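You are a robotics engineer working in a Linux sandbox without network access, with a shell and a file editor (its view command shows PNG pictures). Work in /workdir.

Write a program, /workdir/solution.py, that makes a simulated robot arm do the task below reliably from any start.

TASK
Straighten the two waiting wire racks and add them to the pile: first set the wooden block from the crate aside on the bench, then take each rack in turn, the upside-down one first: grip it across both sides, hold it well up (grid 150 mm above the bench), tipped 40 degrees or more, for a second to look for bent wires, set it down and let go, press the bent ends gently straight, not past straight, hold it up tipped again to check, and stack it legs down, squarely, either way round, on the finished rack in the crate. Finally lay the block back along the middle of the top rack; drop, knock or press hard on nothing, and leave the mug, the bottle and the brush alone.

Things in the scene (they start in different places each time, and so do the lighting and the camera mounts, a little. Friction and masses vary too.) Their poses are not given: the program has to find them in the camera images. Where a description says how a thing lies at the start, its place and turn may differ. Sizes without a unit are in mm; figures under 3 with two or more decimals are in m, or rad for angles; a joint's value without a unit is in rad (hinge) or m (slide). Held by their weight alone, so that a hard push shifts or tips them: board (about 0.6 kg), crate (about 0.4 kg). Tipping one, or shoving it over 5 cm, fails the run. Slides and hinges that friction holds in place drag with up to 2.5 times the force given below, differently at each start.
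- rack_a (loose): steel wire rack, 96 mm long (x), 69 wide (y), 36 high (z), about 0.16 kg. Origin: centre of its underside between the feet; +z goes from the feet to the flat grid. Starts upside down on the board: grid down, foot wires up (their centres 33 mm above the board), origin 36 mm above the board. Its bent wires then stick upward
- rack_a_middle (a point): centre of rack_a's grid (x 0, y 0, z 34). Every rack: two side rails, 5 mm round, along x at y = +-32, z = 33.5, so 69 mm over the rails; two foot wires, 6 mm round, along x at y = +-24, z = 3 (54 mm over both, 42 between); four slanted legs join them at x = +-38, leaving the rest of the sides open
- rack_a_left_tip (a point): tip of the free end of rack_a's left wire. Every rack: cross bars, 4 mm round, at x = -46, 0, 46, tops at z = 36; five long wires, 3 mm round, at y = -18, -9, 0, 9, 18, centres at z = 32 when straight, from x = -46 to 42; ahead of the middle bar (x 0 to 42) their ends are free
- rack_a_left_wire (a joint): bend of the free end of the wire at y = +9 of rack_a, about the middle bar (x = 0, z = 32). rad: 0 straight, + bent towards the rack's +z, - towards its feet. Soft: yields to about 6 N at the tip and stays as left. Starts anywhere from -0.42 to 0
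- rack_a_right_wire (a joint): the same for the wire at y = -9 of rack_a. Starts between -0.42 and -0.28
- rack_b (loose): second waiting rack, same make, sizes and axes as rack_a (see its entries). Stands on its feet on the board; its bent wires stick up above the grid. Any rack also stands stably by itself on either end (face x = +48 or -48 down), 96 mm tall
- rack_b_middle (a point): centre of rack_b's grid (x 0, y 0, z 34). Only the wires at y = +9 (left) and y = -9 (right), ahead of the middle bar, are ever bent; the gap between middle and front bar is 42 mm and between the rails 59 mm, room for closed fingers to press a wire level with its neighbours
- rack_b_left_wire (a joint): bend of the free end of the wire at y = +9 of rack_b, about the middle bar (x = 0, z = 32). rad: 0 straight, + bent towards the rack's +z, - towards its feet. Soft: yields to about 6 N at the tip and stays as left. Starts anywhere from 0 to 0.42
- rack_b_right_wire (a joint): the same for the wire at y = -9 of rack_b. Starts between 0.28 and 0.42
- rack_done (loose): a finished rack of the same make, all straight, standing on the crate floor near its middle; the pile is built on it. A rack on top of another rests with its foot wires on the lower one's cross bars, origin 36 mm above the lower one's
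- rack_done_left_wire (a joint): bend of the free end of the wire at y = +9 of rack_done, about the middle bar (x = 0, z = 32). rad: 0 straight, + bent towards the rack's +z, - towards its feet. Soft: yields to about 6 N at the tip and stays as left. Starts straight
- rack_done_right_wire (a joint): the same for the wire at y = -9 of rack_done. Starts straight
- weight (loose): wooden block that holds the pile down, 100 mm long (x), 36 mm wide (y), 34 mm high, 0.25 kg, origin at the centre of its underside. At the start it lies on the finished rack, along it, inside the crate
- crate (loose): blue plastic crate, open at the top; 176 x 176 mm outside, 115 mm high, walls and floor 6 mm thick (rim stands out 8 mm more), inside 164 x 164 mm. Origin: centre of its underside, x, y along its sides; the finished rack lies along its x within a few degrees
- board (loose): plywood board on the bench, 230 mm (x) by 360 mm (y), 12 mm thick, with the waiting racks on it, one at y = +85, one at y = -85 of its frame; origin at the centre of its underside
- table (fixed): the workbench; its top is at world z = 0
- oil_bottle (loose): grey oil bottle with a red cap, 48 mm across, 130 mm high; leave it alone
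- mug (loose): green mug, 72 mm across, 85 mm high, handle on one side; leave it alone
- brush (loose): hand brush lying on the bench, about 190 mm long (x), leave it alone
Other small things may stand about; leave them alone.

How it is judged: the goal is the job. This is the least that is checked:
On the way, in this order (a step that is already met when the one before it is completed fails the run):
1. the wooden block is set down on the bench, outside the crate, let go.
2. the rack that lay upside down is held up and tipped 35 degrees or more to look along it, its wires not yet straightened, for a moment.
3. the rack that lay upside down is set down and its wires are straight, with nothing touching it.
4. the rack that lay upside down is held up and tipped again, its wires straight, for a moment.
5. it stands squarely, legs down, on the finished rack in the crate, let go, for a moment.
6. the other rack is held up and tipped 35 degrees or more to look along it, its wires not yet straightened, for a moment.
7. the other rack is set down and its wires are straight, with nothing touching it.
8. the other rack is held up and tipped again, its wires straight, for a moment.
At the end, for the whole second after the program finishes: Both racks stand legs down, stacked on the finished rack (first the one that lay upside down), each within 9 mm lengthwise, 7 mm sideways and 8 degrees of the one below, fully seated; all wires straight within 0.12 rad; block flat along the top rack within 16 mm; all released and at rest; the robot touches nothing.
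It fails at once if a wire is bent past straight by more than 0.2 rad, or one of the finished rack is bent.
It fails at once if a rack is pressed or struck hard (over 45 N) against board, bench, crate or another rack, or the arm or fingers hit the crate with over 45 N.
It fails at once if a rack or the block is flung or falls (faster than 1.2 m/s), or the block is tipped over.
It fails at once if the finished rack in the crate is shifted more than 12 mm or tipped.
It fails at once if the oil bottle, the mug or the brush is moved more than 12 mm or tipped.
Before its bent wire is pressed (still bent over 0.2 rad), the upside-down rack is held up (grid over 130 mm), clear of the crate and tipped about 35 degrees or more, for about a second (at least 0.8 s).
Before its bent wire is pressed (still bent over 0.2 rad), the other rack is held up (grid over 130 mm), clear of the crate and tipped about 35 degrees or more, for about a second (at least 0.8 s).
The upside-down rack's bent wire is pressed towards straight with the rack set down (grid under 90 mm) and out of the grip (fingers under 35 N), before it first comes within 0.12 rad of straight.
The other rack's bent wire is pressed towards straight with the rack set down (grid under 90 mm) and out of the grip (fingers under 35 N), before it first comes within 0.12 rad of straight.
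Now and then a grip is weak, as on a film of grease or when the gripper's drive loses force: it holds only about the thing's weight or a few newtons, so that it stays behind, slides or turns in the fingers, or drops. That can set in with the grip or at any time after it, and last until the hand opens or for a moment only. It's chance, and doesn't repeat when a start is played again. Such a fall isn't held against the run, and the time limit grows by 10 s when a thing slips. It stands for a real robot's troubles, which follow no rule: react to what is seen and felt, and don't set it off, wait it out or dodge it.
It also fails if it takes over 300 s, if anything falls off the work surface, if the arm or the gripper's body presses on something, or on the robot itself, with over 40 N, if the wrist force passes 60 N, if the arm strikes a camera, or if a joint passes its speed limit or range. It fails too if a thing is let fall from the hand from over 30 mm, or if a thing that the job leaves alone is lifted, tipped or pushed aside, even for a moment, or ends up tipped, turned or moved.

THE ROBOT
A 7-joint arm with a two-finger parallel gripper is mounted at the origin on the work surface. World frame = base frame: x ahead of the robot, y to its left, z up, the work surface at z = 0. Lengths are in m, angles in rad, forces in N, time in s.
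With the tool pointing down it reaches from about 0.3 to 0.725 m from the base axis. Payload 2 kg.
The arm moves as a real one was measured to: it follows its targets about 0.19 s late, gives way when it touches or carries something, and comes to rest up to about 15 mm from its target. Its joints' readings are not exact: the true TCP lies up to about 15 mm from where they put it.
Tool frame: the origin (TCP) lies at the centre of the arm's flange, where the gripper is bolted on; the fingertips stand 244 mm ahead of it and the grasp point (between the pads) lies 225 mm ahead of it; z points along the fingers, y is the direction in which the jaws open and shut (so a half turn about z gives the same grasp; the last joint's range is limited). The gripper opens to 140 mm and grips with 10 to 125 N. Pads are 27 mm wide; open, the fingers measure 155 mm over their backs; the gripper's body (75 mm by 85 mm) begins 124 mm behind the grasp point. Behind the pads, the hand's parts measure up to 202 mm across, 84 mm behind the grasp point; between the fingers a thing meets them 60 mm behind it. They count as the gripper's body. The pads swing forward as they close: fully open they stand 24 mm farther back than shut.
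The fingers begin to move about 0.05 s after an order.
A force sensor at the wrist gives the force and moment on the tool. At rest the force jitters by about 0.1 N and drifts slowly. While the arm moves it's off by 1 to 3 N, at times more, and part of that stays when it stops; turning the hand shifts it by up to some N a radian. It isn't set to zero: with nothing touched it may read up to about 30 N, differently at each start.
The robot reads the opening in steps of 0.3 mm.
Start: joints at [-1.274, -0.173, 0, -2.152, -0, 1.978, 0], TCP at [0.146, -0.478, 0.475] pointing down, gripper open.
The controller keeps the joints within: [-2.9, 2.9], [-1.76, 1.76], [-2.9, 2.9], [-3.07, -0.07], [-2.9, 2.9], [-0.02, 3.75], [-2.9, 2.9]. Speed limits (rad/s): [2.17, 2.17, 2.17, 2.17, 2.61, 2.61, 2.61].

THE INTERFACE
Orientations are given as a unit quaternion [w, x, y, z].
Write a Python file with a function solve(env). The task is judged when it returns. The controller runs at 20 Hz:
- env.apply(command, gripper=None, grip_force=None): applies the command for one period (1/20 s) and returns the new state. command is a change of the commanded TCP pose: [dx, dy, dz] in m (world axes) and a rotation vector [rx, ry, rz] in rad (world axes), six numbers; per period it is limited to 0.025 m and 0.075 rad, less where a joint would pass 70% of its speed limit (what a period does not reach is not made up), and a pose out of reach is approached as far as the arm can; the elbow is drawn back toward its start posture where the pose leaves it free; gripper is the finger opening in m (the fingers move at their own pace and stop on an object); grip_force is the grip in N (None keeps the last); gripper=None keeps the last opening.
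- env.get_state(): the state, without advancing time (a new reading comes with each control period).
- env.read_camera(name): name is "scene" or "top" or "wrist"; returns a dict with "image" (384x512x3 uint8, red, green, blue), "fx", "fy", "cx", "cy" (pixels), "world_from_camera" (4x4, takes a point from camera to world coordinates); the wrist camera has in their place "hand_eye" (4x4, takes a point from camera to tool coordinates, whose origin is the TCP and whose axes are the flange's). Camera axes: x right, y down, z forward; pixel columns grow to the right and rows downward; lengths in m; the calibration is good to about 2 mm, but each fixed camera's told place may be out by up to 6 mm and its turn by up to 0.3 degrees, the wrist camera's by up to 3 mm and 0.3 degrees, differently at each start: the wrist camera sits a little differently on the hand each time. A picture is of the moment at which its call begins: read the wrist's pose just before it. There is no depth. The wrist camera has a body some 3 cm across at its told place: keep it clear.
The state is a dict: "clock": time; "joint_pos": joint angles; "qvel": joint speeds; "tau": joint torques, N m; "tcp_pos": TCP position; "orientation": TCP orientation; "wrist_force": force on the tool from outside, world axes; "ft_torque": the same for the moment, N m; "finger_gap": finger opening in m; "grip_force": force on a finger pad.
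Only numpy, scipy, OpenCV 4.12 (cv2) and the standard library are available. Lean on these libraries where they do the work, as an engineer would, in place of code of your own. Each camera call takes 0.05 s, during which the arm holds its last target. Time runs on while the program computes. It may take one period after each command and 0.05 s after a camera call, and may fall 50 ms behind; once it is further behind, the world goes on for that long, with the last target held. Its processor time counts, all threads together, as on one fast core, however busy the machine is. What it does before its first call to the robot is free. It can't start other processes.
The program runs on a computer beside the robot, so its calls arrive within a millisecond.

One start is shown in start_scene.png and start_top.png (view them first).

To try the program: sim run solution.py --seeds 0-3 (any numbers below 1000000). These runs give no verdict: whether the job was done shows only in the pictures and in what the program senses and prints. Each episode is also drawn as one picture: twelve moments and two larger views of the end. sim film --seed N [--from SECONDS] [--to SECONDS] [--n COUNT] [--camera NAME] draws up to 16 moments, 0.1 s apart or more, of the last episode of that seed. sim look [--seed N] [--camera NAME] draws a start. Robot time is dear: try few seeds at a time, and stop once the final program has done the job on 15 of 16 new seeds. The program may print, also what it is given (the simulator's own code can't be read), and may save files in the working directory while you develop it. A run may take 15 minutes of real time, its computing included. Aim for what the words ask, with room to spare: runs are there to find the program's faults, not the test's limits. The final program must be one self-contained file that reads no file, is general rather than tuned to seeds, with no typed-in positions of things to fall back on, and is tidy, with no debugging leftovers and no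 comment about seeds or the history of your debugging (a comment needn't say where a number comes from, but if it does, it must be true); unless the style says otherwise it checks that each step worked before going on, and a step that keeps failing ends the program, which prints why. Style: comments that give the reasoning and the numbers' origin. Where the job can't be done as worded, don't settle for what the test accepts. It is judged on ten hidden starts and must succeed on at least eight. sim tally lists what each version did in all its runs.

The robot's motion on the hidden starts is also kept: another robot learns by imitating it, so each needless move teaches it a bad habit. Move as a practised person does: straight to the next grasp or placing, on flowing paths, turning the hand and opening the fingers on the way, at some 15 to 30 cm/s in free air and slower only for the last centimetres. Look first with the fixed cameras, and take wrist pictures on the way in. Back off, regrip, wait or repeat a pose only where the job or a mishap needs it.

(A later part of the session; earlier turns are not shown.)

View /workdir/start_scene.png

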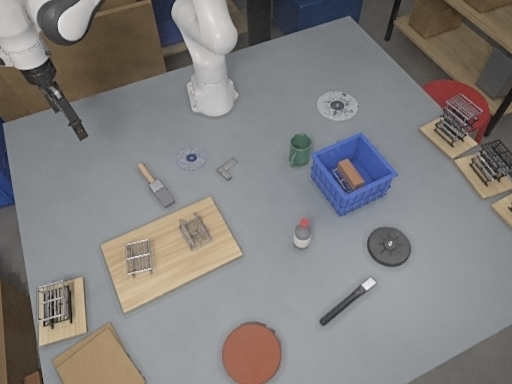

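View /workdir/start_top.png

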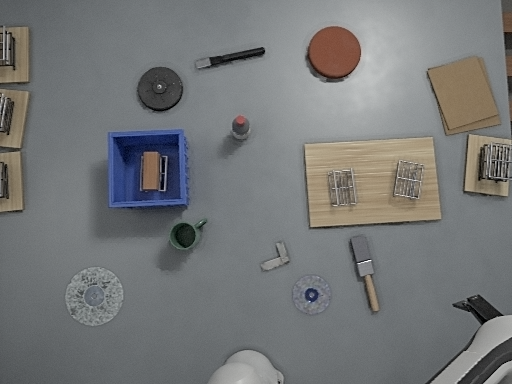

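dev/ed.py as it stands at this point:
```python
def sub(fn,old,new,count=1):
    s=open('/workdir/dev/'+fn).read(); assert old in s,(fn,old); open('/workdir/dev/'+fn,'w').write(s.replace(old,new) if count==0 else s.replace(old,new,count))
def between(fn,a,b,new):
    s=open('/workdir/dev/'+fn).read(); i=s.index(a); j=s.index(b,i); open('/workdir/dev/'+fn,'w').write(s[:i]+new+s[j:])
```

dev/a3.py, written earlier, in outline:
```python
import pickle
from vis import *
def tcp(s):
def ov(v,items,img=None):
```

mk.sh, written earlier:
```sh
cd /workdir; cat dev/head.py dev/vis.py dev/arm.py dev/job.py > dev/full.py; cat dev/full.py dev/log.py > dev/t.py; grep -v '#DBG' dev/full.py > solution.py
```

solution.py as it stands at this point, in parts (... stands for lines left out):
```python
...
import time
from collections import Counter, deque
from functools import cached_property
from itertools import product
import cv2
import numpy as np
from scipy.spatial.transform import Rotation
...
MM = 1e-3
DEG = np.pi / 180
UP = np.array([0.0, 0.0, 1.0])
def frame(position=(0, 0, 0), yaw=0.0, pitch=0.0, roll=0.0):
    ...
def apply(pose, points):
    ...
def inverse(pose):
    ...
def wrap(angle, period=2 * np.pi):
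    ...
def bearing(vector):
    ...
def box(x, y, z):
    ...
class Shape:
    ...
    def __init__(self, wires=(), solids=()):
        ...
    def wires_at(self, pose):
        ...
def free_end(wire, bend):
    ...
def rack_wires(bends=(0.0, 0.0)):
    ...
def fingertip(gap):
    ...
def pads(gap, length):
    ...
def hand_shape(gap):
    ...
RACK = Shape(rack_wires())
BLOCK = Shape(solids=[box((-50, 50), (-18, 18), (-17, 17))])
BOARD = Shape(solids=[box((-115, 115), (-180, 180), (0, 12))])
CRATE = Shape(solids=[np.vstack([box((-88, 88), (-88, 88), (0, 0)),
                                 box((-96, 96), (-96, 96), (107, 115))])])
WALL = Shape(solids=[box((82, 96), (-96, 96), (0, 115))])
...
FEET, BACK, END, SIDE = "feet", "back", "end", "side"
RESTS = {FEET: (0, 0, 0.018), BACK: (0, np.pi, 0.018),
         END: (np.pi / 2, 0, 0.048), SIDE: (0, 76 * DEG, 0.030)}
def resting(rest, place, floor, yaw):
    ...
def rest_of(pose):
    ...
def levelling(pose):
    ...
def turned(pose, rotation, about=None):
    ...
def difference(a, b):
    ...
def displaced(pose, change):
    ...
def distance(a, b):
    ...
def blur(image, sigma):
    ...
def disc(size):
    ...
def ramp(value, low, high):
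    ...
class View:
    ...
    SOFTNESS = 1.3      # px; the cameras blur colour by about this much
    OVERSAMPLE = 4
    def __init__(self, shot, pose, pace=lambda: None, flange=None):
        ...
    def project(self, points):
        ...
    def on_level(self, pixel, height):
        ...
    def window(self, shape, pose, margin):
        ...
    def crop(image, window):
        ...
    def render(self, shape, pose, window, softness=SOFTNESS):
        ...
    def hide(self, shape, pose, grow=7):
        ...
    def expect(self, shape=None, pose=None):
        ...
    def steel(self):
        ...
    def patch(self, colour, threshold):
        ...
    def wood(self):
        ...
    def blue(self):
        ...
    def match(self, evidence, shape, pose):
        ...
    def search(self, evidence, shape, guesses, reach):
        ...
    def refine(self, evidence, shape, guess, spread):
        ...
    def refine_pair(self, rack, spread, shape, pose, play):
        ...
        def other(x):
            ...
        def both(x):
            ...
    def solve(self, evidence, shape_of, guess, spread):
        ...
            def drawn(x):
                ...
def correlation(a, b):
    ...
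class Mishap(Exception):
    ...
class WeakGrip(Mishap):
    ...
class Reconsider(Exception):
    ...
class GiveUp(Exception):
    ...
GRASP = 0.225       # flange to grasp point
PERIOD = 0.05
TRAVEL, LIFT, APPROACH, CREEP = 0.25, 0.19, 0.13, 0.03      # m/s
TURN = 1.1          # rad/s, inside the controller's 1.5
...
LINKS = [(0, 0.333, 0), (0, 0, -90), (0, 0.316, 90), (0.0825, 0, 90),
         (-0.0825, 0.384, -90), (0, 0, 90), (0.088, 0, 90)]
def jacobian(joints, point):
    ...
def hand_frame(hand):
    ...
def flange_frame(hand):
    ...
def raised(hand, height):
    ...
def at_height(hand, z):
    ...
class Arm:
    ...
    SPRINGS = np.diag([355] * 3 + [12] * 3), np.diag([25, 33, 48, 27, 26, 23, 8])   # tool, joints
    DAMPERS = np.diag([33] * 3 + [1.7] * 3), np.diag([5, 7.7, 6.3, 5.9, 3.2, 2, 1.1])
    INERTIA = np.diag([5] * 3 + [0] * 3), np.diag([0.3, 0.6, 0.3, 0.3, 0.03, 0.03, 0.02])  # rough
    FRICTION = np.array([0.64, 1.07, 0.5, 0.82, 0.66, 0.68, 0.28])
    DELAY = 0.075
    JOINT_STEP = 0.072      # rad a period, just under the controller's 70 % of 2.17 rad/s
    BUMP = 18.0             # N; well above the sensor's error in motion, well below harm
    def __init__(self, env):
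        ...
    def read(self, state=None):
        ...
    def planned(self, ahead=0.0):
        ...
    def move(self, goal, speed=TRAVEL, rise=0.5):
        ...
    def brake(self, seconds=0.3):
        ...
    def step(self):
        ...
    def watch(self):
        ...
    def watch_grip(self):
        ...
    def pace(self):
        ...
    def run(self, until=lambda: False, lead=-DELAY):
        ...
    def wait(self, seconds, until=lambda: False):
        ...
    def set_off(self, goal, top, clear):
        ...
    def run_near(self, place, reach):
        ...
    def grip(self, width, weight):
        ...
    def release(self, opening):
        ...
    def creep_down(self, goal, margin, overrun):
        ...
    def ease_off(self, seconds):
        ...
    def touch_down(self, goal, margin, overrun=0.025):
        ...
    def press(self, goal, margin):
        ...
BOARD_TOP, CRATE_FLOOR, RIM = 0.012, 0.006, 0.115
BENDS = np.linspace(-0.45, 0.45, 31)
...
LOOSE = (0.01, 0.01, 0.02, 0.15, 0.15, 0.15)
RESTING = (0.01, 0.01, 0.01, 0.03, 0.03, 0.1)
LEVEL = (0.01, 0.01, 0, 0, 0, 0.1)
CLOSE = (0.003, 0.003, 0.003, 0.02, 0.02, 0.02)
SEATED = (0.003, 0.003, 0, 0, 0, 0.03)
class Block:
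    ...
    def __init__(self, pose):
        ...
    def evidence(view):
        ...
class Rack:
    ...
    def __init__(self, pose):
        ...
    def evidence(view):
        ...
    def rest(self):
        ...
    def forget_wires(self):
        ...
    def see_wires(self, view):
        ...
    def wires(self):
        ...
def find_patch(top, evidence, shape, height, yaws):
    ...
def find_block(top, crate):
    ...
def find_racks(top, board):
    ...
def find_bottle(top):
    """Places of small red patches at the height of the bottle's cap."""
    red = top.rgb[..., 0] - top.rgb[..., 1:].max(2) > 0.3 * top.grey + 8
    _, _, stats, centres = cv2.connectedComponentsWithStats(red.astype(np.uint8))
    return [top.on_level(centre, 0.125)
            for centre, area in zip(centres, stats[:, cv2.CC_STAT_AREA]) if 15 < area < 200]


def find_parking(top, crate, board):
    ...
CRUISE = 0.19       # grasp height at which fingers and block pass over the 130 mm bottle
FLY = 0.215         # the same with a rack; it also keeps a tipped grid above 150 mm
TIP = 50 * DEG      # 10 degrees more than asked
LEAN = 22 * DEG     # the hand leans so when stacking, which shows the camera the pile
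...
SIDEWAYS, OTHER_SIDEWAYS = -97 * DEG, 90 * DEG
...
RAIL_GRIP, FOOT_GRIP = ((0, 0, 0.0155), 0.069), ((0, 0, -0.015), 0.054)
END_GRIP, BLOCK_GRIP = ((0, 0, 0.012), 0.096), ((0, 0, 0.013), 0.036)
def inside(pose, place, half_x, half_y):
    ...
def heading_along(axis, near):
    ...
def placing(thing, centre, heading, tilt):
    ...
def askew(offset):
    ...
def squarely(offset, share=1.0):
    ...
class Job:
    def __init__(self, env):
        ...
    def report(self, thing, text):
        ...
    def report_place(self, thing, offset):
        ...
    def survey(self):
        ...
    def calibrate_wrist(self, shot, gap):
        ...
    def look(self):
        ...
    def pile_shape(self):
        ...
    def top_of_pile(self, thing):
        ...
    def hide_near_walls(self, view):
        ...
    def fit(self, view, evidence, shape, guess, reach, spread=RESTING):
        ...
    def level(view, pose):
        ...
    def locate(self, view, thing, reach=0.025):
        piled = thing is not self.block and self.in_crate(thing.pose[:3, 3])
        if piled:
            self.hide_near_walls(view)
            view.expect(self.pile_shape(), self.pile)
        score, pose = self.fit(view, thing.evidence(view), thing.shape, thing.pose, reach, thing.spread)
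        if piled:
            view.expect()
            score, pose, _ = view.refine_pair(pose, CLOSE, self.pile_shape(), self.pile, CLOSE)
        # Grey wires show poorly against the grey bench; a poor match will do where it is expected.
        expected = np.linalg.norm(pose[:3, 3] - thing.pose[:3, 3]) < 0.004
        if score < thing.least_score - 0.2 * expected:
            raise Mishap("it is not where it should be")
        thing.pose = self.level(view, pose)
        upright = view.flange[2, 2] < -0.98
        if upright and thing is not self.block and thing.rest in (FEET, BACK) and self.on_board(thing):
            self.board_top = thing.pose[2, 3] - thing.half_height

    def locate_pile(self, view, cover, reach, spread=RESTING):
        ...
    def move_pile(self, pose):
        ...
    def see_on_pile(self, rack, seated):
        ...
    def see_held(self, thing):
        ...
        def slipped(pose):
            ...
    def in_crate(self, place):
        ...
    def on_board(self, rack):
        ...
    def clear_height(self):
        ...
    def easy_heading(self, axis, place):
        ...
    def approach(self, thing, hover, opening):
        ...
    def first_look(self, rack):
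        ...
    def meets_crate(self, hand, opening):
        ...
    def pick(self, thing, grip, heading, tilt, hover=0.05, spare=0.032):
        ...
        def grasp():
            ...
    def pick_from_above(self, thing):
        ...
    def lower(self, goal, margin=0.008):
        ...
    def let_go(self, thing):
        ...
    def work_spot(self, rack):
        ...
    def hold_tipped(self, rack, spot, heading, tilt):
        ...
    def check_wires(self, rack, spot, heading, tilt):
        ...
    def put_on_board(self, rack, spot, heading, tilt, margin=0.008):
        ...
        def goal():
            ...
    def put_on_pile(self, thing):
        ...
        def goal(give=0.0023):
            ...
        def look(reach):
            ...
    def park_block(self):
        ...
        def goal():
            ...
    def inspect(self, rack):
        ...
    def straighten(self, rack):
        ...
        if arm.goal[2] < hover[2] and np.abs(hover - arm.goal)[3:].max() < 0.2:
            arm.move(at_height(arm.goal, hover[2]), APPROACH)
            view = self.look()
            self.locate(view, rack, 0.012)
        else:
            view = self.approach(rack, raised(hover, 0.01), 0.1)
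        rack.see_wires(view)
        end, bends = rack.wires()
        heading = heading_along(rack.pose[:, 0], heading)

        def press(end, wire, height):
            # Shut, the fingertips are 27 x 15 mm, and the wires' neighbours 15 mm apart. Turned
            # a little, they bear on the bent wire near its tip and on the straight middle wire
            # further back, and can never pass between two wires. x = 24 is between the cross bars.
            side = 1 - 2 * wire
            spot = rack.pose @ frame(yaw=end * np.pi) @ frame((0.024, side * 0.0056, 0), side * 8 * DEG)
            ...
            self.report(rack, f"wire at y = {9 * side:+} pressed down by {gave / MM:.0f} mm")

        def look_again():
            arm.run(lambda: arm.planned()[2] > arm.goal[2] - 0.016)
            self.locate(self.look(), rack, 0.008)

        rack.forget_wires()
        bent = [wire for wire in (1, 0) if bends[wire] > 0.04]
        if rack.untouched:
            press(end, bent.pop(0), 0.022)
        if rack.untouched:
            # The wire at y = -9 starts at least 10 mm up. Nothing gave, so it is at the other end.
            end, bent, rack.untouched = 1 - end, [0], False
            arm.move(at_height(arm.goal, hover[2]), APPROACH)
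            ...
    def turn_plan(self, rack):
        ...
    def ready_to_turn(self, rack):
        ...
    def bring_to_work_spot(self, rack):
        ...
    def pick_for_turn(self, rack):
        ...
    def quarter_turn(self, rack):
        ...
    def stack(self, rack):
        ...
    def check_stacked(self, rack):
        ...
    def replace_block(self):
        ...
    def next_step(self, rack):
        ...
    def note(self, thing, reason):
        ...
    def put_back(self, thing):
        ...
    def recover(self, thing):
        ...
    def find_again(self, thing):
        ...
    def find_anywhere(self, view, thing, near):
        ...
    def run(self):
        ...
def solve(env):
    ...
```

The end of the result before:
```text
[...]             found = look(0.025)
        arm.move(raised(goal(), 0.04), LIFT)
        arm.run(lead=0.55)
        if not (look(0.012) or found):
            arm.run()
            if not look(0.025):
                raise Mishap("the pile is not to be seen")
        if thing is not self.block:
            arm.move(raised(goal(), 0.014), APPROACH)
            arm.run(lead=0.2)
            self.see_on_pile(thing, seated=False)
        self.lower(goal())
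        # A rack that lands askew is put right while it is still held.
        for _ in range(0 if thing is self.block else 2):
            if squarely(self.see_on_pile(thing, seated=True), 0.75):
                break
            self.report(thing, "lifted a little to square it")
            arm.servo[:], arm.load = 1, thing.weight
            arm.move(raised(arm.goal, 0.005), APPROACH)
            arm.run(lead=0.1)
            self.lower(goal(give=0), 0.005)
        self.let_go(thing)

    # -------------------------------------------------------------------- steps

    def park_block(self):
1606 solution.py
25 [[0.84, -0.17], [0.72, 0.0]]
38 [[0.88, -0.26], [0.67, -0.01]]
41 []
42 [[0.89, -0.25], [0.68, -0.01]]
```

```bash
cd /workdir && python3 - <<'E'
import sys,pickle; sys.path.insert(0,'/workdir/dev')
from full import *
S,P,N=pickle.load(open('/workdir/data/run_s10a.pkl','rb')); r=[r for n,s,r in P if n=='top'][0]
for thr in (25,32,38):
  bad=[]
  for seed in range(4,44):
    top=View(dict(r,image=cv2.imread('/workdir/looks/top_%d.png'%seed)[:,:,::-1]),np.array(r['world_from_camera']))
    R,G,B=top.rgb.transpose(2,0,1)
    red=(R-G>thr)&(np.abs(G-B)<0.5*(R-G))
    _,_,st,c=cv2.connectedComponentsWithStats(red.astype(np.uint8))
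    b=[(np.round(top.on_level(k,.125)[:2],2).tolist(),int(a)) for k,a in zip(c,st[:,4]) if 15<a<200]
    b=[k for k in b if np.hypot(*k[0])<0.8]
    if len(b)!=1 or seed==41: bad.append((seed,b))
  print(thr,bad)
E
```

```text
25 [(40, [([0.65, -0.07], 84), ([0.49, 0.28], 37), ([0.43, 0.31], 23)]), (41, [([0.71, 0.04], 50), ([0.58, 0.36], 34), ([0.55, 0.34], 26)])]
32 [(41, [([0.71, 0.04], 34)])]
38 [(41, [([0.71, 0.04], 22)])]
```

```bash
cd /workdir && cat > dev/e8.py <<'E'
from ed import *
sub('job.py','''    red = top.rgb[..., 0] - top.rgb[..., 1:].max(2) > 0.3 * top.grey + 8
    _, _, stats, centres = cv2.connectedComponentsWithStats(red.astype(np.uint8))
''','''    red, green, blue = top.rgb.transpose(2, 0, 1)
    cap = (red - green > 35) & (np.abs(green - blue) < (red - green) / 2)      # red, not brown
    _, _, stats, centres = cv2.connectedComponentsWithStats(cap.astype(np.uint8))
''')
E
cd dev && python3 e8.py && cd .. && sh dev/mk.sh && python3 - <<'E'
import ast,re
src=open('/workdir/solution.py').read(); t=ast.parse(src)
names=[n.name for n in ast.walk(t) if isinstance(n,(ast.FunctionDef,ast.ClassDef))]+[x.id for n in t.body if isinstance(n,ast.Assign) for tg in n.targets for x in ast.walk(tg) if isinstance(x,ast.Name)]+[a.asname or a.name for n in t.body if isinstance(n,(ast.Import,ast.ImportFrom)) for a in n.names]
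print([n for n in set(names) if len(re.findall(r'\b%s\b'%n,src))<2]); print('LOG' in src,'DBG' in src)
E
sed -n '1,30p;/^class Block/,/^# ------.*survey/p' solution.py; sim run solution.py --seeds 100-103
```

```text
[]
False False
"""Straighten two wire racks and stack them in the crate, under the wooden block.

The top camera finds everything roughly. The wrist camera then finds each thing again on
the way in, relative to the fingers, which cancels the error of the joint readings. Every
setting down and pressing ends by touch. The upside-down rack is turned over in two quarter
turns, standing on its end in between, since the hand cannot lie flat at bench height.
"""
import time
from collections import Counter, deque
from functools import cached_property
from itertools import product

import cv2
import numpy as np
from scipy.spatial.transform import Rotation

cv2.setNumThreads(1)
MM = 1e-3
DEG = np.pi / 180
UP = np.array([0.0, 0.0, 1.0])


# --------------------------------------------------------------------- geometry

def frame(position=(0, 0, 0), yaw=0.0, pitch=0.0, roll=0.0):
    pose = np.eye(4)
    pose[:3, :3] = Rotation.from_euler("ZYX", [yaw, pitch, roll]).as_matrix()
    pose[:3, 3] = position
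    return pose

class Block:
    name, shape, weight, half_height = "block", BLOCK, 2.5, 0.017
    least_score, sure_score = 0.8, 0.97     # of a fit that is believed, and of an exact one
    # At rest and in the hand. Its outline tells its distance too poorly to fit that.
    spread, play = LEVEL, (0.005, 0, 0, 0, 0, 0)

    def __init__(self, pose):
        self.pose = pose
        self.in_hand = None     # its pose in the tool frame while it is held
        self.parked = self.stacked = self.fallen = False

    @staticmethod
    def evidence(view):
        return view.wood


class Rack:
    shape, weight, half_height = RACK, 1.6, 0.018
    least_score, sure_score = 0.55, 0.8
    spread, play = RESTING, (0.005, 0.003, 0.005, 0.06, 0.1, 0.03)

    def __init__(self, pose):
        self.pose = pose
        self.in_hand = None
        self.press_rest = self.rest     # its bent wires stick up the way it first lies
        self.bend_sign = 1 if self.rest == FEET else -1
        self.name = "upside-down rack" if self.rest == BACK else "standing rack"
        self.seen = self.inspected = self.pressed = self.checked = False
        self.stacked = self.fallen = False
        self.untouched = True           # no wire has been pressed yet
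        self.free_end = None            # 0 or 1 for the pose's +x or -x, once it has been felt
        self.forget_wires()

    @staticmethod
    def evidence(view):
        return view.steel

    @property
    def rest(self):
        return rest_of(self.pose)

    def forget_wires(self):
        self.misfit = np.zeros((2, 2, len(BENDS)))      # by end, wire and bend

    def see_wires(self, view):
        """Add a picture's evidence on which end is the free one and how its wires stand."""
        window = view.window(RACK, self.pose, 14)
        valid = view.crop(view.valid, window) > 0
        seen = view.crop(view.steel, window)
        likely = np.flatnonzero(BENDS * self.bend_sign > -0.1)
        for end in (0, 1) if self.free_end is None else (self.free_end,):
            pose = self.pose @ frame(yaw=end * np.pi)
            for wire in (0, 1):
                others = Shape([*rack_wires(()), free_end(1 - wire, 0)])
                others = view.render(others, pose, window, 0.01)
                bent = [view.render(Shape([free_end(wire, BENDS[k])]), pose, window, 0.01) for k in likely]
                near = valid & (cv2.dilate(np.max(bent, axis=0), disc(7)) > 0.1)
                if near.sum() > 100:
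                    fits = np.array([correlation(blur(np.maximum(others, b), view.SOFTNESS)[near],
                                                 seen[near]) for b in bent])
                    self.misfit[end, wire, likely] += np.log(1.05 - np.maximum(fits, 0) ** 2)

    def wires(self):
        """The free end, and how far its wires at y = +9 and -9 are bent away from straight."""
        bends = BENDS * self.bend_sign
        gain = self.misfit[:, :, [len(BENDS) // 2]] - self.misfit
        gain[:, :, bends < -0.1] = -np.inf
        if self.pressed:
            gain -= 1.5 * np.abs(bends)             # a wire felt to be level needs clear evidence
        if self.untouched:
            gain[:, 1, bends < 0.24] = -np.inf      # this wire always starts well bent
        end = np.argmax(gain.max(2).sum(1)) if self.free_end is None else self.free_end
        return end, np.abs(bends[gain[end].argmax(1)])


# ---------------------------------------------------------- the top camera's survey
seed 100: ran (84.1 s)
  peaks (forces smoothed over 0.04 s; joint_speed as a share of its limit): {'wrist_N': 25.3, 'joint_speed': 0.56}
  printed:
      9.5 s, block: set down on the bench
     17.6 s, upside-down rack: held tipped 50 degrees, 196 mm up; wires look bent by 0.45 and 0.45 rad
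     23.8 s, upside-down rack: wire at y = -9 pressed down by 16 mm
     26.9 s, upside-down rack: wire at y = +9 pressed down by 8 mm
     32.6 s, upside-down rack: held tipped 53 degrees, 190 mm up; wires look bent by 0.03 and 0.06 rad
     45.8 s, upside-down rack: on the pile, off by -2.8 mm lengthwise, 0.2 mm sideways and -0.1 degrees
     54.2 s, standing rack: held tipped 50 degrees, 217 mm up; wires look bent by 0.21 and 0.45 rad
     60.4 s, standing rack: wire at y = -9 pressed down by 15 mm
     64.2 s, standing rack: wire at y = +9 pressed down by 5 mm
     69.3 s, standing rack: held tipped 51 degrees, 216 mm up; wires look bent by 0.03 and 0.00 rad
     75.8 s, standing rack: on the pile, off by 0.5 mm lengthwise, 1.2 mm sideways and 0.1 degrees
     82.8 s, block: on the pile, off by -2.7 mm lengthwise, -0.6 mm sideways and 0.3 degrees
    Done.
seed 101: ran (82.75 s)
  peaks (forces smoothed over 0.04 s; joint_speed as a share of its limit): {'wrist_N': 24.96, 'joint_speed': 0.55}
  printed:
      9.3 s, block: set down on the bench
     16.9 s, upside-down rack: held tipped 49 degrees, 198 mm up; wires look bent by 0.03 and 0.42 rad
     22.8 s, upside-down rack: wire at y = -9 pressed down by 15 mm
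     28.5 s, upside-down rack: held tipped 53 degrees, 188 mm up; wires look bent by 0.03 and 0.03 rad
     33.1 s, upside-down rack: MISHAP, it is not where it should be
     45.2 s, upside-down rack: on the pile, off by -2.2 mm lengthwise, -0.5 mm sideways and -0.3 degrees
     53.1 s, standing rack: held tipped 50 degrees, 215 mm up; wires look bent by 0.09 and 0.39 rad
     59.6 s, standing rack: wire at y = -9 pressed down by 15 mm
     63.2 s, standing rack: wire at y = +9 pressed down by 8 mm
     68.3 s, standing rack: held tipped 51 degrees, 216 mm up; wires look bent by 0.03 and 0.00 rad
     74.2 s, standing rack: on the pile, off by 1.9 mm lengthwise, -0.3 mm sideways and -0.0 degrees
     81.5 s, block: on the pile, off by -2.0 mm lengthwise, -0.1 mm sideways and 0.6 degrees
    Done.
seed 102: ran (86.0 s)
  peaks (forces smoothed over 0.04 s; joint_speed as a share of its limit): {'wrist_N': 23.41, 'joint_speed': 0.56}
  printed:
      9.9 s, block: set down on the bench
     17.6 s, upside-down rack: held tipped 50 degrees, 200 mm up; wires look bent by 0.30 and 0.36 rad
     23.4 s, upside-down rack: wire at y = -9 pressed down by 12 mm
     26.4 s, upside-down rack: wire at y = +9 pressed down by 12 mm
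     32.1 s, upside-down rack: held tipped 55 degrees, 188 mm up; wires look bent by 0.03 and 0.00 rad
     44.2 s, upside-down rack: on the pile, off by -2.8 mm lengthwise, 0.8 mm sideways and -0.6 degrees
     52.6 s, standing rack: held tipped 50 degrees, 215 mm up; wires look bent by 0.06 and 0.24 rad
     59.0 s, standing rack: wire at y = -9 pressed down by 13 mm
     62.4 s, standing rack: wire at y = +9 pressed down by 10 mm
     65.0 s, standing rack: MISHAP, the grip is too weak to lift it
     70.7 s, standing rack: held tipped 51 degrees, 217 mm up; wires look bent by 0.00 and 0.03 rad
     77.0 s, standing rack: on the pile, off by -1.1 mm lengthwise, 0.5 mm sideways and 0.0 degrees
     84.7 s, block: on the pile, off by -2.6 mm lengthwise, -1.3 mm sideways and 0.3 degrees
    Done.
seed 103: ran (85.2 s)
  peaks (forces smoothed over 0.04 s; joint_speed as a share of its limit): {'wrist_N': 23.19, 'joint_speed': 0.58}
  printed:
     10.0 s, block: set down on the bench
     17.8 s, upside-down rack: held tipped 50 degrees, 196 mm up; wires look bent by 0.18 and 0.39 rad
     23.8 s, upside-down rack: wire at y = -9 pressed down by 16 mm
     27.2 s, upside-down rack: wire at y = +9 pressed down by 7 mm
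     33.0 s, upside-down rack: held tipped 54 degrees, 188 mm up; wires look bent by 0.00 and 0.00 rad
     45.4 s, upside-down rack: on the pile, off by -2.3 mm lengthwise, -1.2 mm sideways and -0.6 degrees
     53.9 s, standing rack: held tipped 50 degrees, 217 mm up; wires look bent by 0.39 and 0.33 rad
     59.9 s, standing rack: wire at y = -9 pressed down by 13 mm
     63.2 s, standing rack: wire at y = +9 pressed down by 14 mm
     68.3 s, standing rack: held tipped 51 degrees, 217 mm up; wires look bent by 0.00 and 0.00 rad
     73.9 s, standing rack: lifted a little to square it
     75.8 s, standing rack: on the pile, off by -1.0 mm lengthwise, -0.8 mm sideways and -0.1 degrees
     83.9 s, block: on the pile, off by -3.7 mm lengthwise, -0.3 mm sideways and 0.5 degrees
    Done.
seed 100 drawn, picture: /workdir/pics/film_24_100.png
seed 101 drawn, picture: /workdir/pics/film_24_101.png
seed 102 drawn, picture: /workdir/pics/film_24_102.png
seed 103 drawn, picture: /workdir/pics/film_24_103.png
4 run
```

```bash
cd /workdir && cat > dev/b8.py <<'E'
import sys,pickle
from a3 import ov,tcp
from full import *
import full; full.print=lambda *a,**k:None
truth={'s3d':(4.2,3.9),'s4a':(6.7,4.8),'s5a':(11.7,11.4),'s6a':(13,6.5),'s7a':(17.7,None),'s8a':(5.8,None),'s9a':(None,3.8),'s10a':(12.5,10)}
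for tag,tr in truth.items():
    S,P,N=pickle.load(open('data/run_%s.pkl'%tag,'rb'))
    shut=[s[3]['clock'] for s in S if s[3]['finger_gap']<0.005]
    starts=[shut[0]]+[b for a,b in zip(shut,shut[1:]) if b-a>10]
    for k,t in enumerate(starts[:2]):
        ns=[n for n in N if t-14<P[n[0]][1]['clock']<t and n[3][1,3]<0 and rest_of(n[3])==(BACK,FEET)[k] or (t-14<P[n[0]][1]['clock']<t and n[1].startswith('held '+'us'[k]))]
        ns=[n for n in ns if n[4]>0.64 and 'block' not in n[1] and np.linalg.norm(n[3][:2,3]-ns[-1][3][:2,3])<0.13]
        R=Rack(ns[-1][3]); per=[]
        for i,name,cam,pose,sc in ns:
            if name=='fit' and sc<0.85: continue
            _,s,r=P[i]; v=View(r,cam); v.hide(hand_shape(s['finger_gap']),tcp(s)); R.pose=pose; m=R.misfit.copy(); R.see_wires(v); per.append(R.misfit-m)
        e,b=R.wires(); B=BENDS*R.bend_sign; g=-(R.misfit[e,0]); g[B<-0.1]=-99
        gave=tr[k]
        print(tag,'AB'[k],'true %s'%('%.2f'%((gave-1.5)/37.5) if gave else ' ?  '),'read %.2f'%b[0],'margin(<=.04 over >=.12) %.2f'%(g[B<=.04].max()-g[B>=.119].max()),'per view',[round(float(B[np.where(B>-.1,-p[e,0],-99).argmax()]),2) for p in per])
E
python3 dev/b8.py; sim film --seed 101 --from 32 --to 35 --n 4 --camera wrist
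```

```text
s3d A true 0.07 read 0.12 margin(<=.04 over >=.12) -0.73 per view [0.12, -0.03, 0.09, 0.09, 0.09, 0.24]
s3d B true 0.06 read 0.06 margin(<=.04 over >=.12) 0.13 per view [0.06, 0.18, 0.18, 0.03, 0.03, -0.09, 0.06]
s4a A true 0.14 read 0.12 margin(<=.04 over >=.12) -1.00 per view [0.12, 0.15, 0.15, 0.09, 0.09, 0.21]
s4a B true 0.09 read 0.03 margin(<=.04 over >=.12) 0.29 per view [0.06, 0.03, 0.0, 0.0, 0.03, 0.09]
s5a A true 0.27 read 0.24 margin(<=.04 over >=.12) -2.73 per view [0.45, 0.03, 0.24, 0.21, 0.21, 0.36]
s5a B true 0.26 read 0.12 margin(<=.04 over >=.12) -0.54 per view [0.21, 0.09, 0.06, 0.06, 0.03, 0.24]
s6a A true 0.31 read 0.33 margin(<=.04 over >=.12) -3.82 per view [0.33, 0.36, 0.27, 0.21, 0.36, 0.42]
s6a B true 0.13 read 0.12 margin(<=.04 over >=.12) -1.22 per view [0.15, 0.18, 0.03, 0.09, 0.09, 0.03, 0.12]
s7a A true 0.43 read 0.39 margin(<=.04 over >=.12) -7.05 per view [0.42, 0.42, 0.36, 0.33, 0.36, 0.42]
s7a B true  ?   read 0.03 margin(<=.04 over >=.12) 0.59 per view [-0.09, 0.06, 0.03, 0.03, 0.03, 0.06]
s8a A true 0.11 read 0.12 margin(<=.04 over >=.12) -0.51 per view [0.18, 0.09, 0.06, 0.06, 0.06, 0.09]
s8a B true  ?   read 0.00 margin(<=.04 over >=.12) 1.65 per view [-0.03, -0.09, 0.0, -0.03, 0.03, 0.0]
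s9a A true  ?   read 0.03 margin(<=.04 over >=.12) 1.48 per view [-0.03, -0.09, -0.06, -0.03, -0.03, 0.03]
s9a B true 0.06 read 0.06 margin(<=.04 over >=.12) 0.02 per view [0.06, 0.09, 0.06, 0.06, 0.09, 0.09]
s10a A true 0.29 read 0.30 margin(<=.04 over >=.12) -5.20 per view [0.33, 0.06, 0.27, 0.27, 0.3, 0.39]
s10a B true 0.23 read 0.21 margin(<=.04 over >=.12) -1.05 per view [0.24, 0.3, 0.06, 0.06, 0.06, 0.15]
picture: /workdir/pics/part_2_101.png
```

View /workdir/pics/part_2_101.png

```bash
cd /workdir && cat > dev/b9.py <<'E'
import sys,pickle
from a3 import ov,tcp
from full import *
out=[]
for tag in 's3d s4a s5a s6a s7a s8a s9a s10a'.split():
    S,P,N=pickle.load(open('data/run_%s.pkl'%tag,'rb'))
    for i,name,cam,pose,sc in N:
        _,s,r=P[i]
        if name=='fit' and rest_of(pose)==END and tcp(s)[2,2]>-0.6:
            v=View(r,cam); v.hide(hand_shape(s['finger_gap']),tcp(s)); w=(190,130,370,340)
            m=v.render(RACK,pose,w); e=v.crop(v.steel*v.valid,w)
            im=np.vstack([v.crop(v.rgb,w)[:,:,::-1],np.dstack([e,e,m*.7])*255]).clip(0,255).astype(np.uint8)
            cv2.putText(im,'%s %.2f'%(tag,sc),(3,12),0,.45,(0,255,255)); out.append(im)
out=out[:10]
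cv2.imwrite('z.png',cv2.resize(np.vstack([np.hstack(out[:5]),np.hstack(out[5:])]),None,fx=2,fy=2))
E
python3 dev/b9.py
```

View /workdir/z.png

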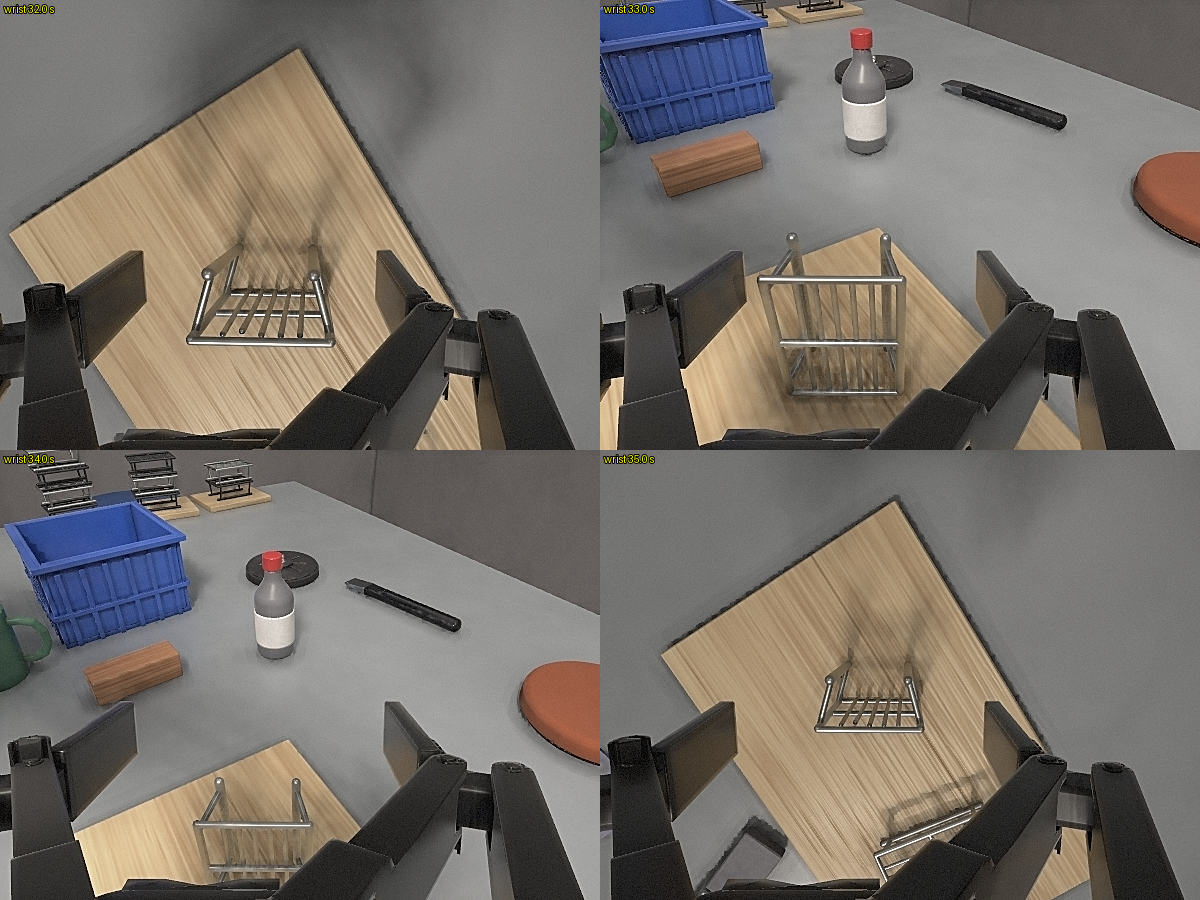

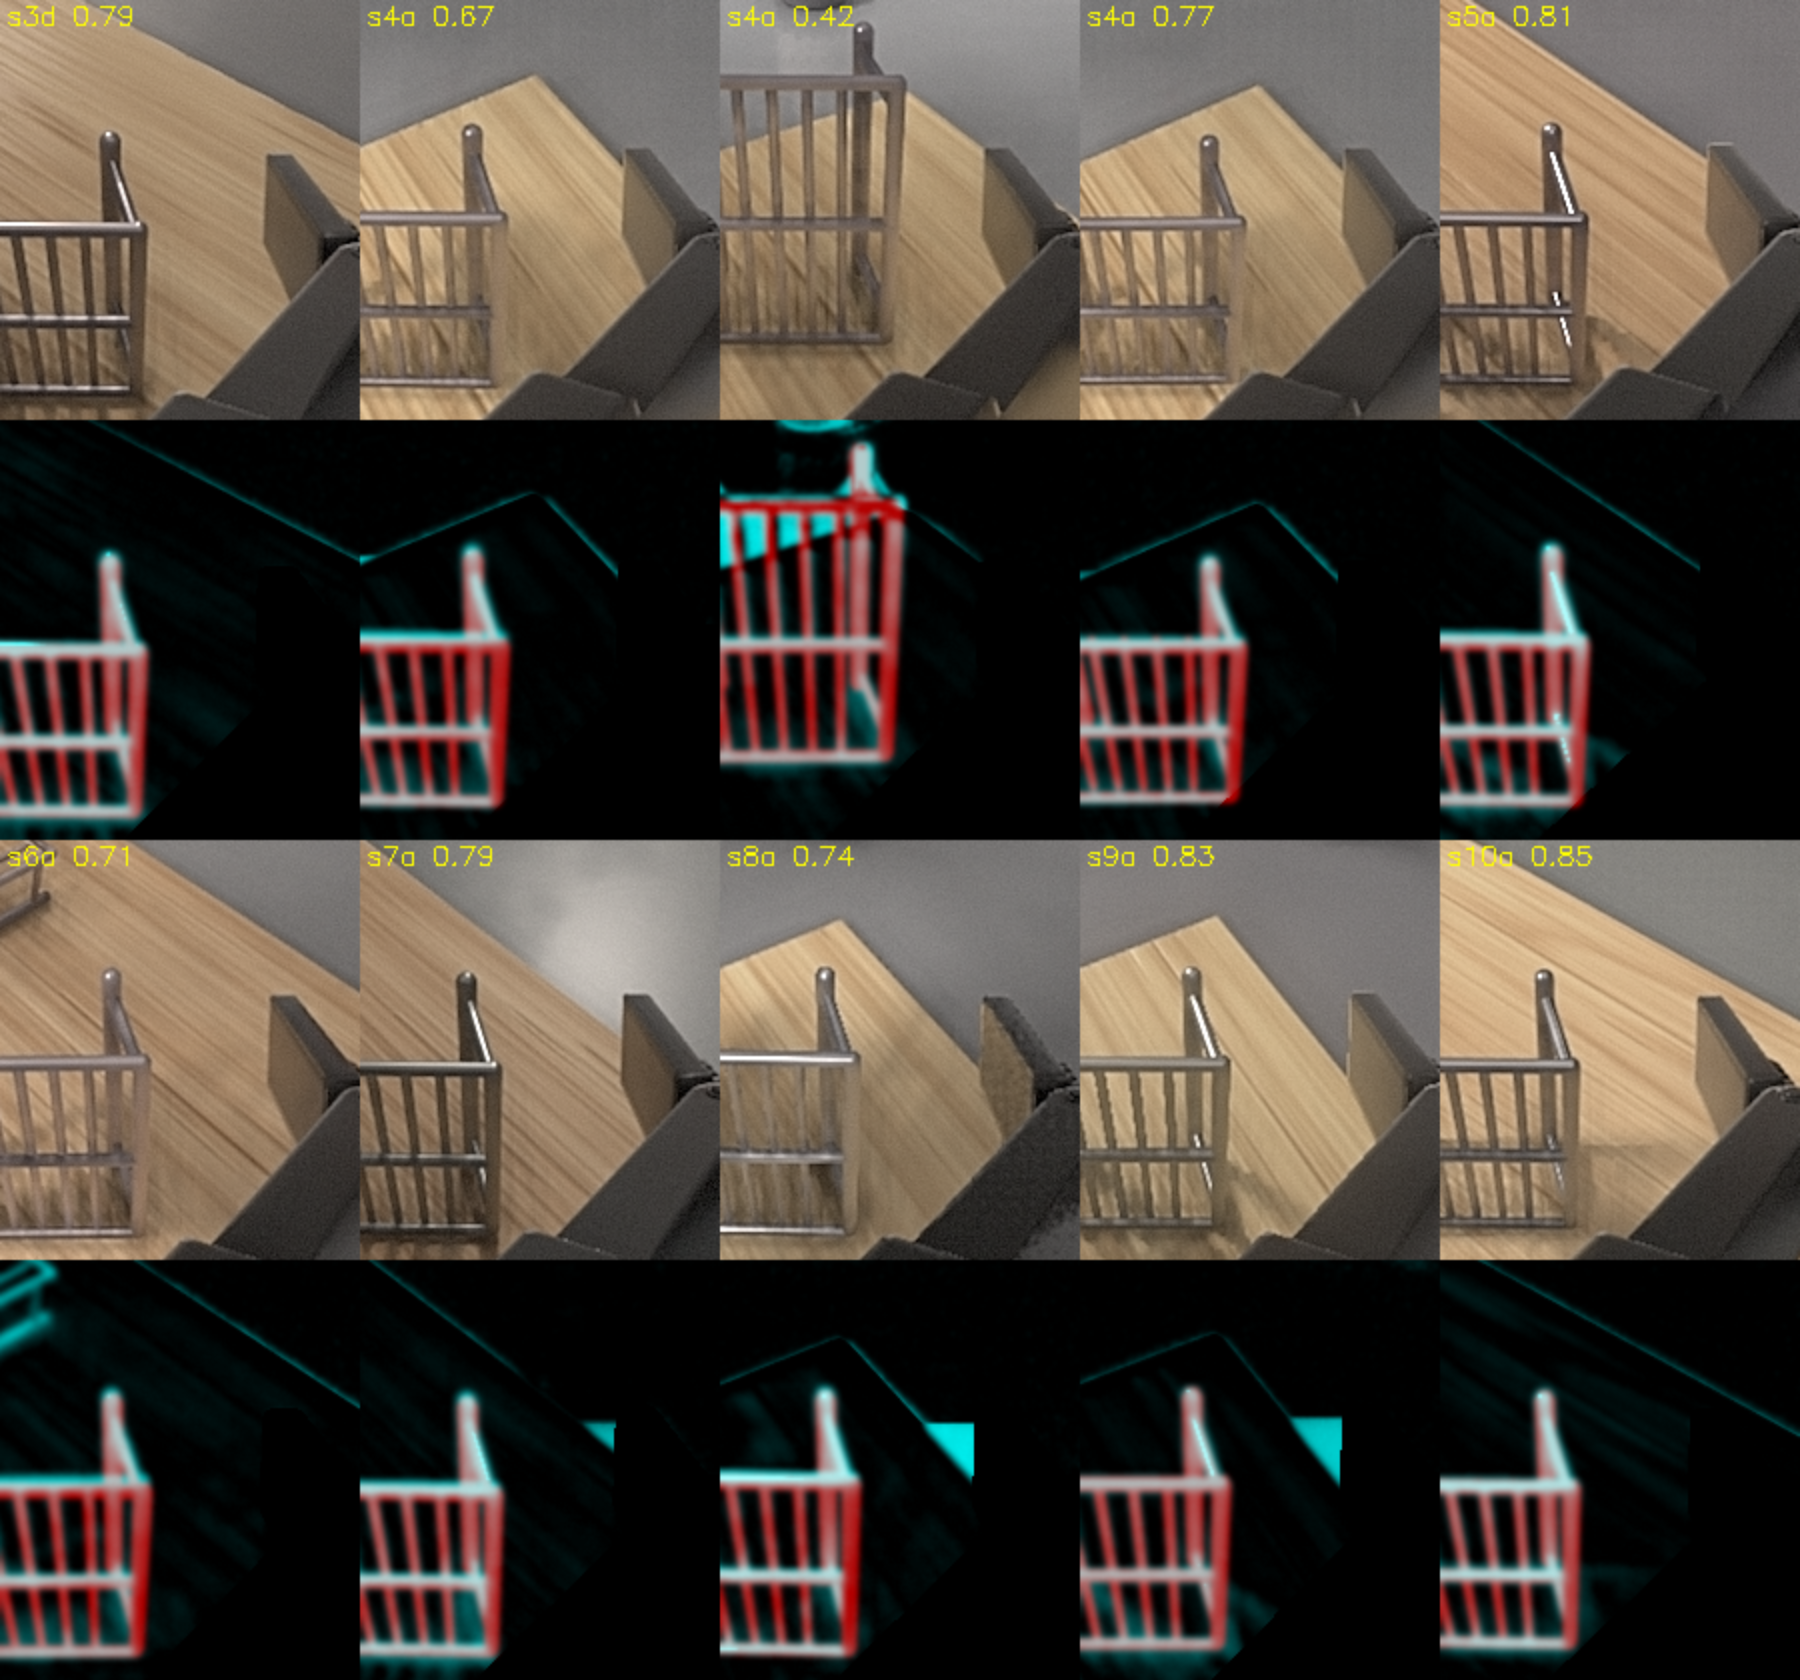

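```bash
cd /workdir && cat > dev/e9.py <<'E'
from ed import *
sub('job.py','''        # Grey wires show poorly against the grey bench; a poor match will do where it is expected.
        expected = np.linalg.norm(pose[:3, 3] - thing.pose[:3, 3]) < 0.004
        if score < thing.least_score - 0.2 * expected:
''','''        # A poorer match will do right where the thing was left, and for a rack on its end,
        # whose upright wires mirror the board and so hardly show.
        lenient = np.linalg.norm(pose[:3, 3] - thing.pose[:3, 3]) < 0.004 or rest_of(pose) == END
        if score < thing.least_score - 0.2 * lenient:
''')
sub('job.py','''    def wires(self):
        """The free end, and how far its wires at y = +9 and -9 are bent away from straight."""
''','''    def wires(self, doubt=0.0):
        """The free end, and how far its wires at y = +9 and -9 are bent away from straight.

        With `doubt`, gives the largest bends whose misfit is within that much of the least.
        """
''')
sub('job.py','''        return end, np.abs(bends[gain[end].argmax(1)])''','''        return end, np.array([np.abs(bends[g >= g.max() - doubt]).max() for g in gain[end]])''')
sub('job.py','''        end, bends = rack.wires()
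        heading = heading_along(rack.pose[:, 0], heading)
''','''        # A bend towards the camera looks smaller than it is, so a doubtful wire is pressed too.
        end, bends = rack.wires(doubt=0.7)
        heading = heading_along(rack.pose[:, 0], heading)
''')
sub('job.py','if bends[wire] > 0.04]','if bends[wire] > 0.1]')
sub('job.py','''        if self.pressed:
            gain -= 1.5''','''        if self.pressed:
            gain -= 1.5''')
E
cd dev && python3 e9.py && cd .. && sh dev/mk.sh && sim run solution.py --seeds 200-203
```

```text
seed 200: ran (84.0 s)
  peaks (forces smoothed over 0.04 s; joint_speed as a share of its limit): {'wrist_N': 21.37, 'joint_speed': 0.55}
  printed:
     10.2 s, block: set down on the bench
     18.1 s, upside-down rack: held tipped 50 degrees, 196 mm up; wires look bent by 0.33 and 0.36 rad
     24.2 s, upside-down rack: wire at y = -9 pressed down by 15 mm
     27.2 s, upside-down rack: wire at y = +9 pressed down by 10 mm
     33.0 s, upside-down rack: held tipped 54 degrees, 190 mm up; wires look bent by 0.03 and 0.00 rad
     45.5 s, upside-down rack: on the pile, off by -3.6 mm lengthwise, -1.5 mm sideways and -0.5 degrees
     53.6 s, standing rack: held tipped 50 degrees, 216 mm up; wires look bent by 0.00 and 0.42 rad
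     59.9 s, standing rack: wire at y = -9 pressed down by 16 mm
     63.4 s, standing rack: wire at y = +9 pressed down by 1 mm
     68.5 s, standing rack: held tipped 51 degrees, 217 mm up; wires look bent by 0.00 and 0.03 rad
     74.8 s, standing rack: on the pile, off by -1.6 mm lengthwise, 0.4 mm sideways and -0.3 degrees
     82.7 s, block: on the pile, off by -3.3 mm lengthwise, -1.2 mm sideways and 0.6 degrees
    Done.
seed 201: ran (86.35 s)
  peaks (forces smoothed over 0.04 s; joint_speed as a share of its limit): {'wrist_N': 25.17, 'joint_speed': 0.63}
  printed:
     10.3 s, block: set down on the bench
     18.4 s, upside-down rack: held tipped 51 degrees, 198 mm up; wires look bent by 0.42 and 0.42 rad
     24.7 s, upside-down rack: wire at y = -9 pressed down by 13 mm
     28.4 s, upside-down rack: wire at y = +9 pressed down by 13 mm
     34.1 s, upside-down rack: held tipped 52 degrees, 187 mm up; wires look bent by 0.00 and 0.00 rad
     48.1 s, upside-down rack: on the pile, off by -1.9 mm lengthwise, 0.6 mm sideways and -0.2 degrees
     56.0 s, standing rack: held tipped 50 degrees, 217 mm up; wires look bent by 0.00 and 0.33 rad
     62.3 s, standing rack: wire at y = -9 pressed down by 15 mm
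     65.9 s, standing rack: wire at y = +9 pressed down by 4 mm
     71.0 s, standing rack: held tipped 51 degrees, 215 mm up; wires look bent by 0.03 and 0.03 rad
     76.8 s, standing rack: on the pile, off by -0.8 mm lengthwise, 0.0 mm sideways and -0.0 degrees
     85.0 s, block: on the pile, off by -3.1 mm lengthwise, -0.5 mm sideways and -1.5 degrees
    Done.
seed 202: ran (84.15 s)
  peaks (forces smoothed over 0.04 s; joint_speed as a share of its limit): {'wrist_N': 22.37, 'joint_speed': 0.56}
  printed:
     10.1 s, block: set down on the bench
     17.8 s, upside-down rack: held tipped 50 degrees, 196 mm up; wires look bent by 0.21 and 0.30 rad
     24.2 s, upside-down rack: wire at y = -9 pressed down by 14 mm
     27.6 s, upside-down rack: wire at y = +9 pressed down by 7 mm
     33.4 s, upside-down rack: held tipped 53 degrees, 186 mm up; wires look bent by 0.00 and 0.03 rad
     45.6 s, upside-down rack: on the pile, off by 0.4 mm lengthwise, -1.7 mm sideways and -1.0 degrees
     54.4 s, standing rack: held tipped 50 degrees, 217 mm up; wires look bent by 0.18 and 0.24 rad
     60.5 s, standing rack: wire at y = -9 pressed down by 11 mm
     64.0 s, standing rack: wire at y = +9 pressed down by 9 mm
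     69.1 s, standing rack: held tipped 51 degrees, 216 mm up; wires look bent by 0.03 and 0.00 rad
     74.6 s, standing rack: on the pile, off by 1.2 mm lengthwise, 1.1 mm sideways and 0.0 degrees
     82.8 s, block: on the pile, off by -4.2 mm lengthwise, -0.3 mm sideways and 0.4 degrees
    Done.
seed 203: ran (85.05 s)
  peaks (forces smoothed over 0.04 s; joint_speed as a share of its limit): {'wrist_N': 23.27, 'joint_speed': 0.56}
  printed:
      9.8 s, block: set down on the bench
     18.6 s, upside-down rack: held tipped 52 degrees, 199 mm up; wires look bent by 0.09 and 0.39 rad
     24.6 s, upside-down rack: wire at y = -9 pressed down by 16 mm
     28.1 s, upside-down rack: wire at y = +9 pressed down by 5 mm
     33.9 s, upside-down rack: held tipped 52 degrees, 186 mm up; wires look bent by 0.00 and 0.06 rad
     47.8 s, upside-down rack: lifted a little to square it
     49.5 s, upside-down rack: on the pile, off by -2.2 mm lengthwise, -0.8 mm sideways and -0.6 degrees
     57.0 s, standing rack: held tipped 51 degrees, 216 mm up; wires look bent by 0.39 and 0.30 rad
     62.8 s, standing rack: wire at y = -9 pressed down by 12 mm
     66.2 s, standing rack: wire at y = +9 pressed down by 16 mm
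     71.4 s, standing rack: held tipped 51 degrees, 216 mm up; wires look bent by 0.00 and 0.00 rad
     76.8 s, standing rack: on the pile, off by -1.8 mm lengthwise, 2.1 mm sideways and 0.2 degrees
     83.8 s, block: on the pile, off by -2.2 mm lengthwise, -0.9 mm sideways and 0.4 degrees
    Done.
seed 200 drawn, picture: /workdir/pics/film_28_200.png
seed 201 drawn, picture: /workdir/pics/film_28_201.png
seed 202 drawn, picture: /workdir/pics/film_28_202.png
seed 203 drawn, picture: /workdir/pics/film_28_203.png
4 run
```

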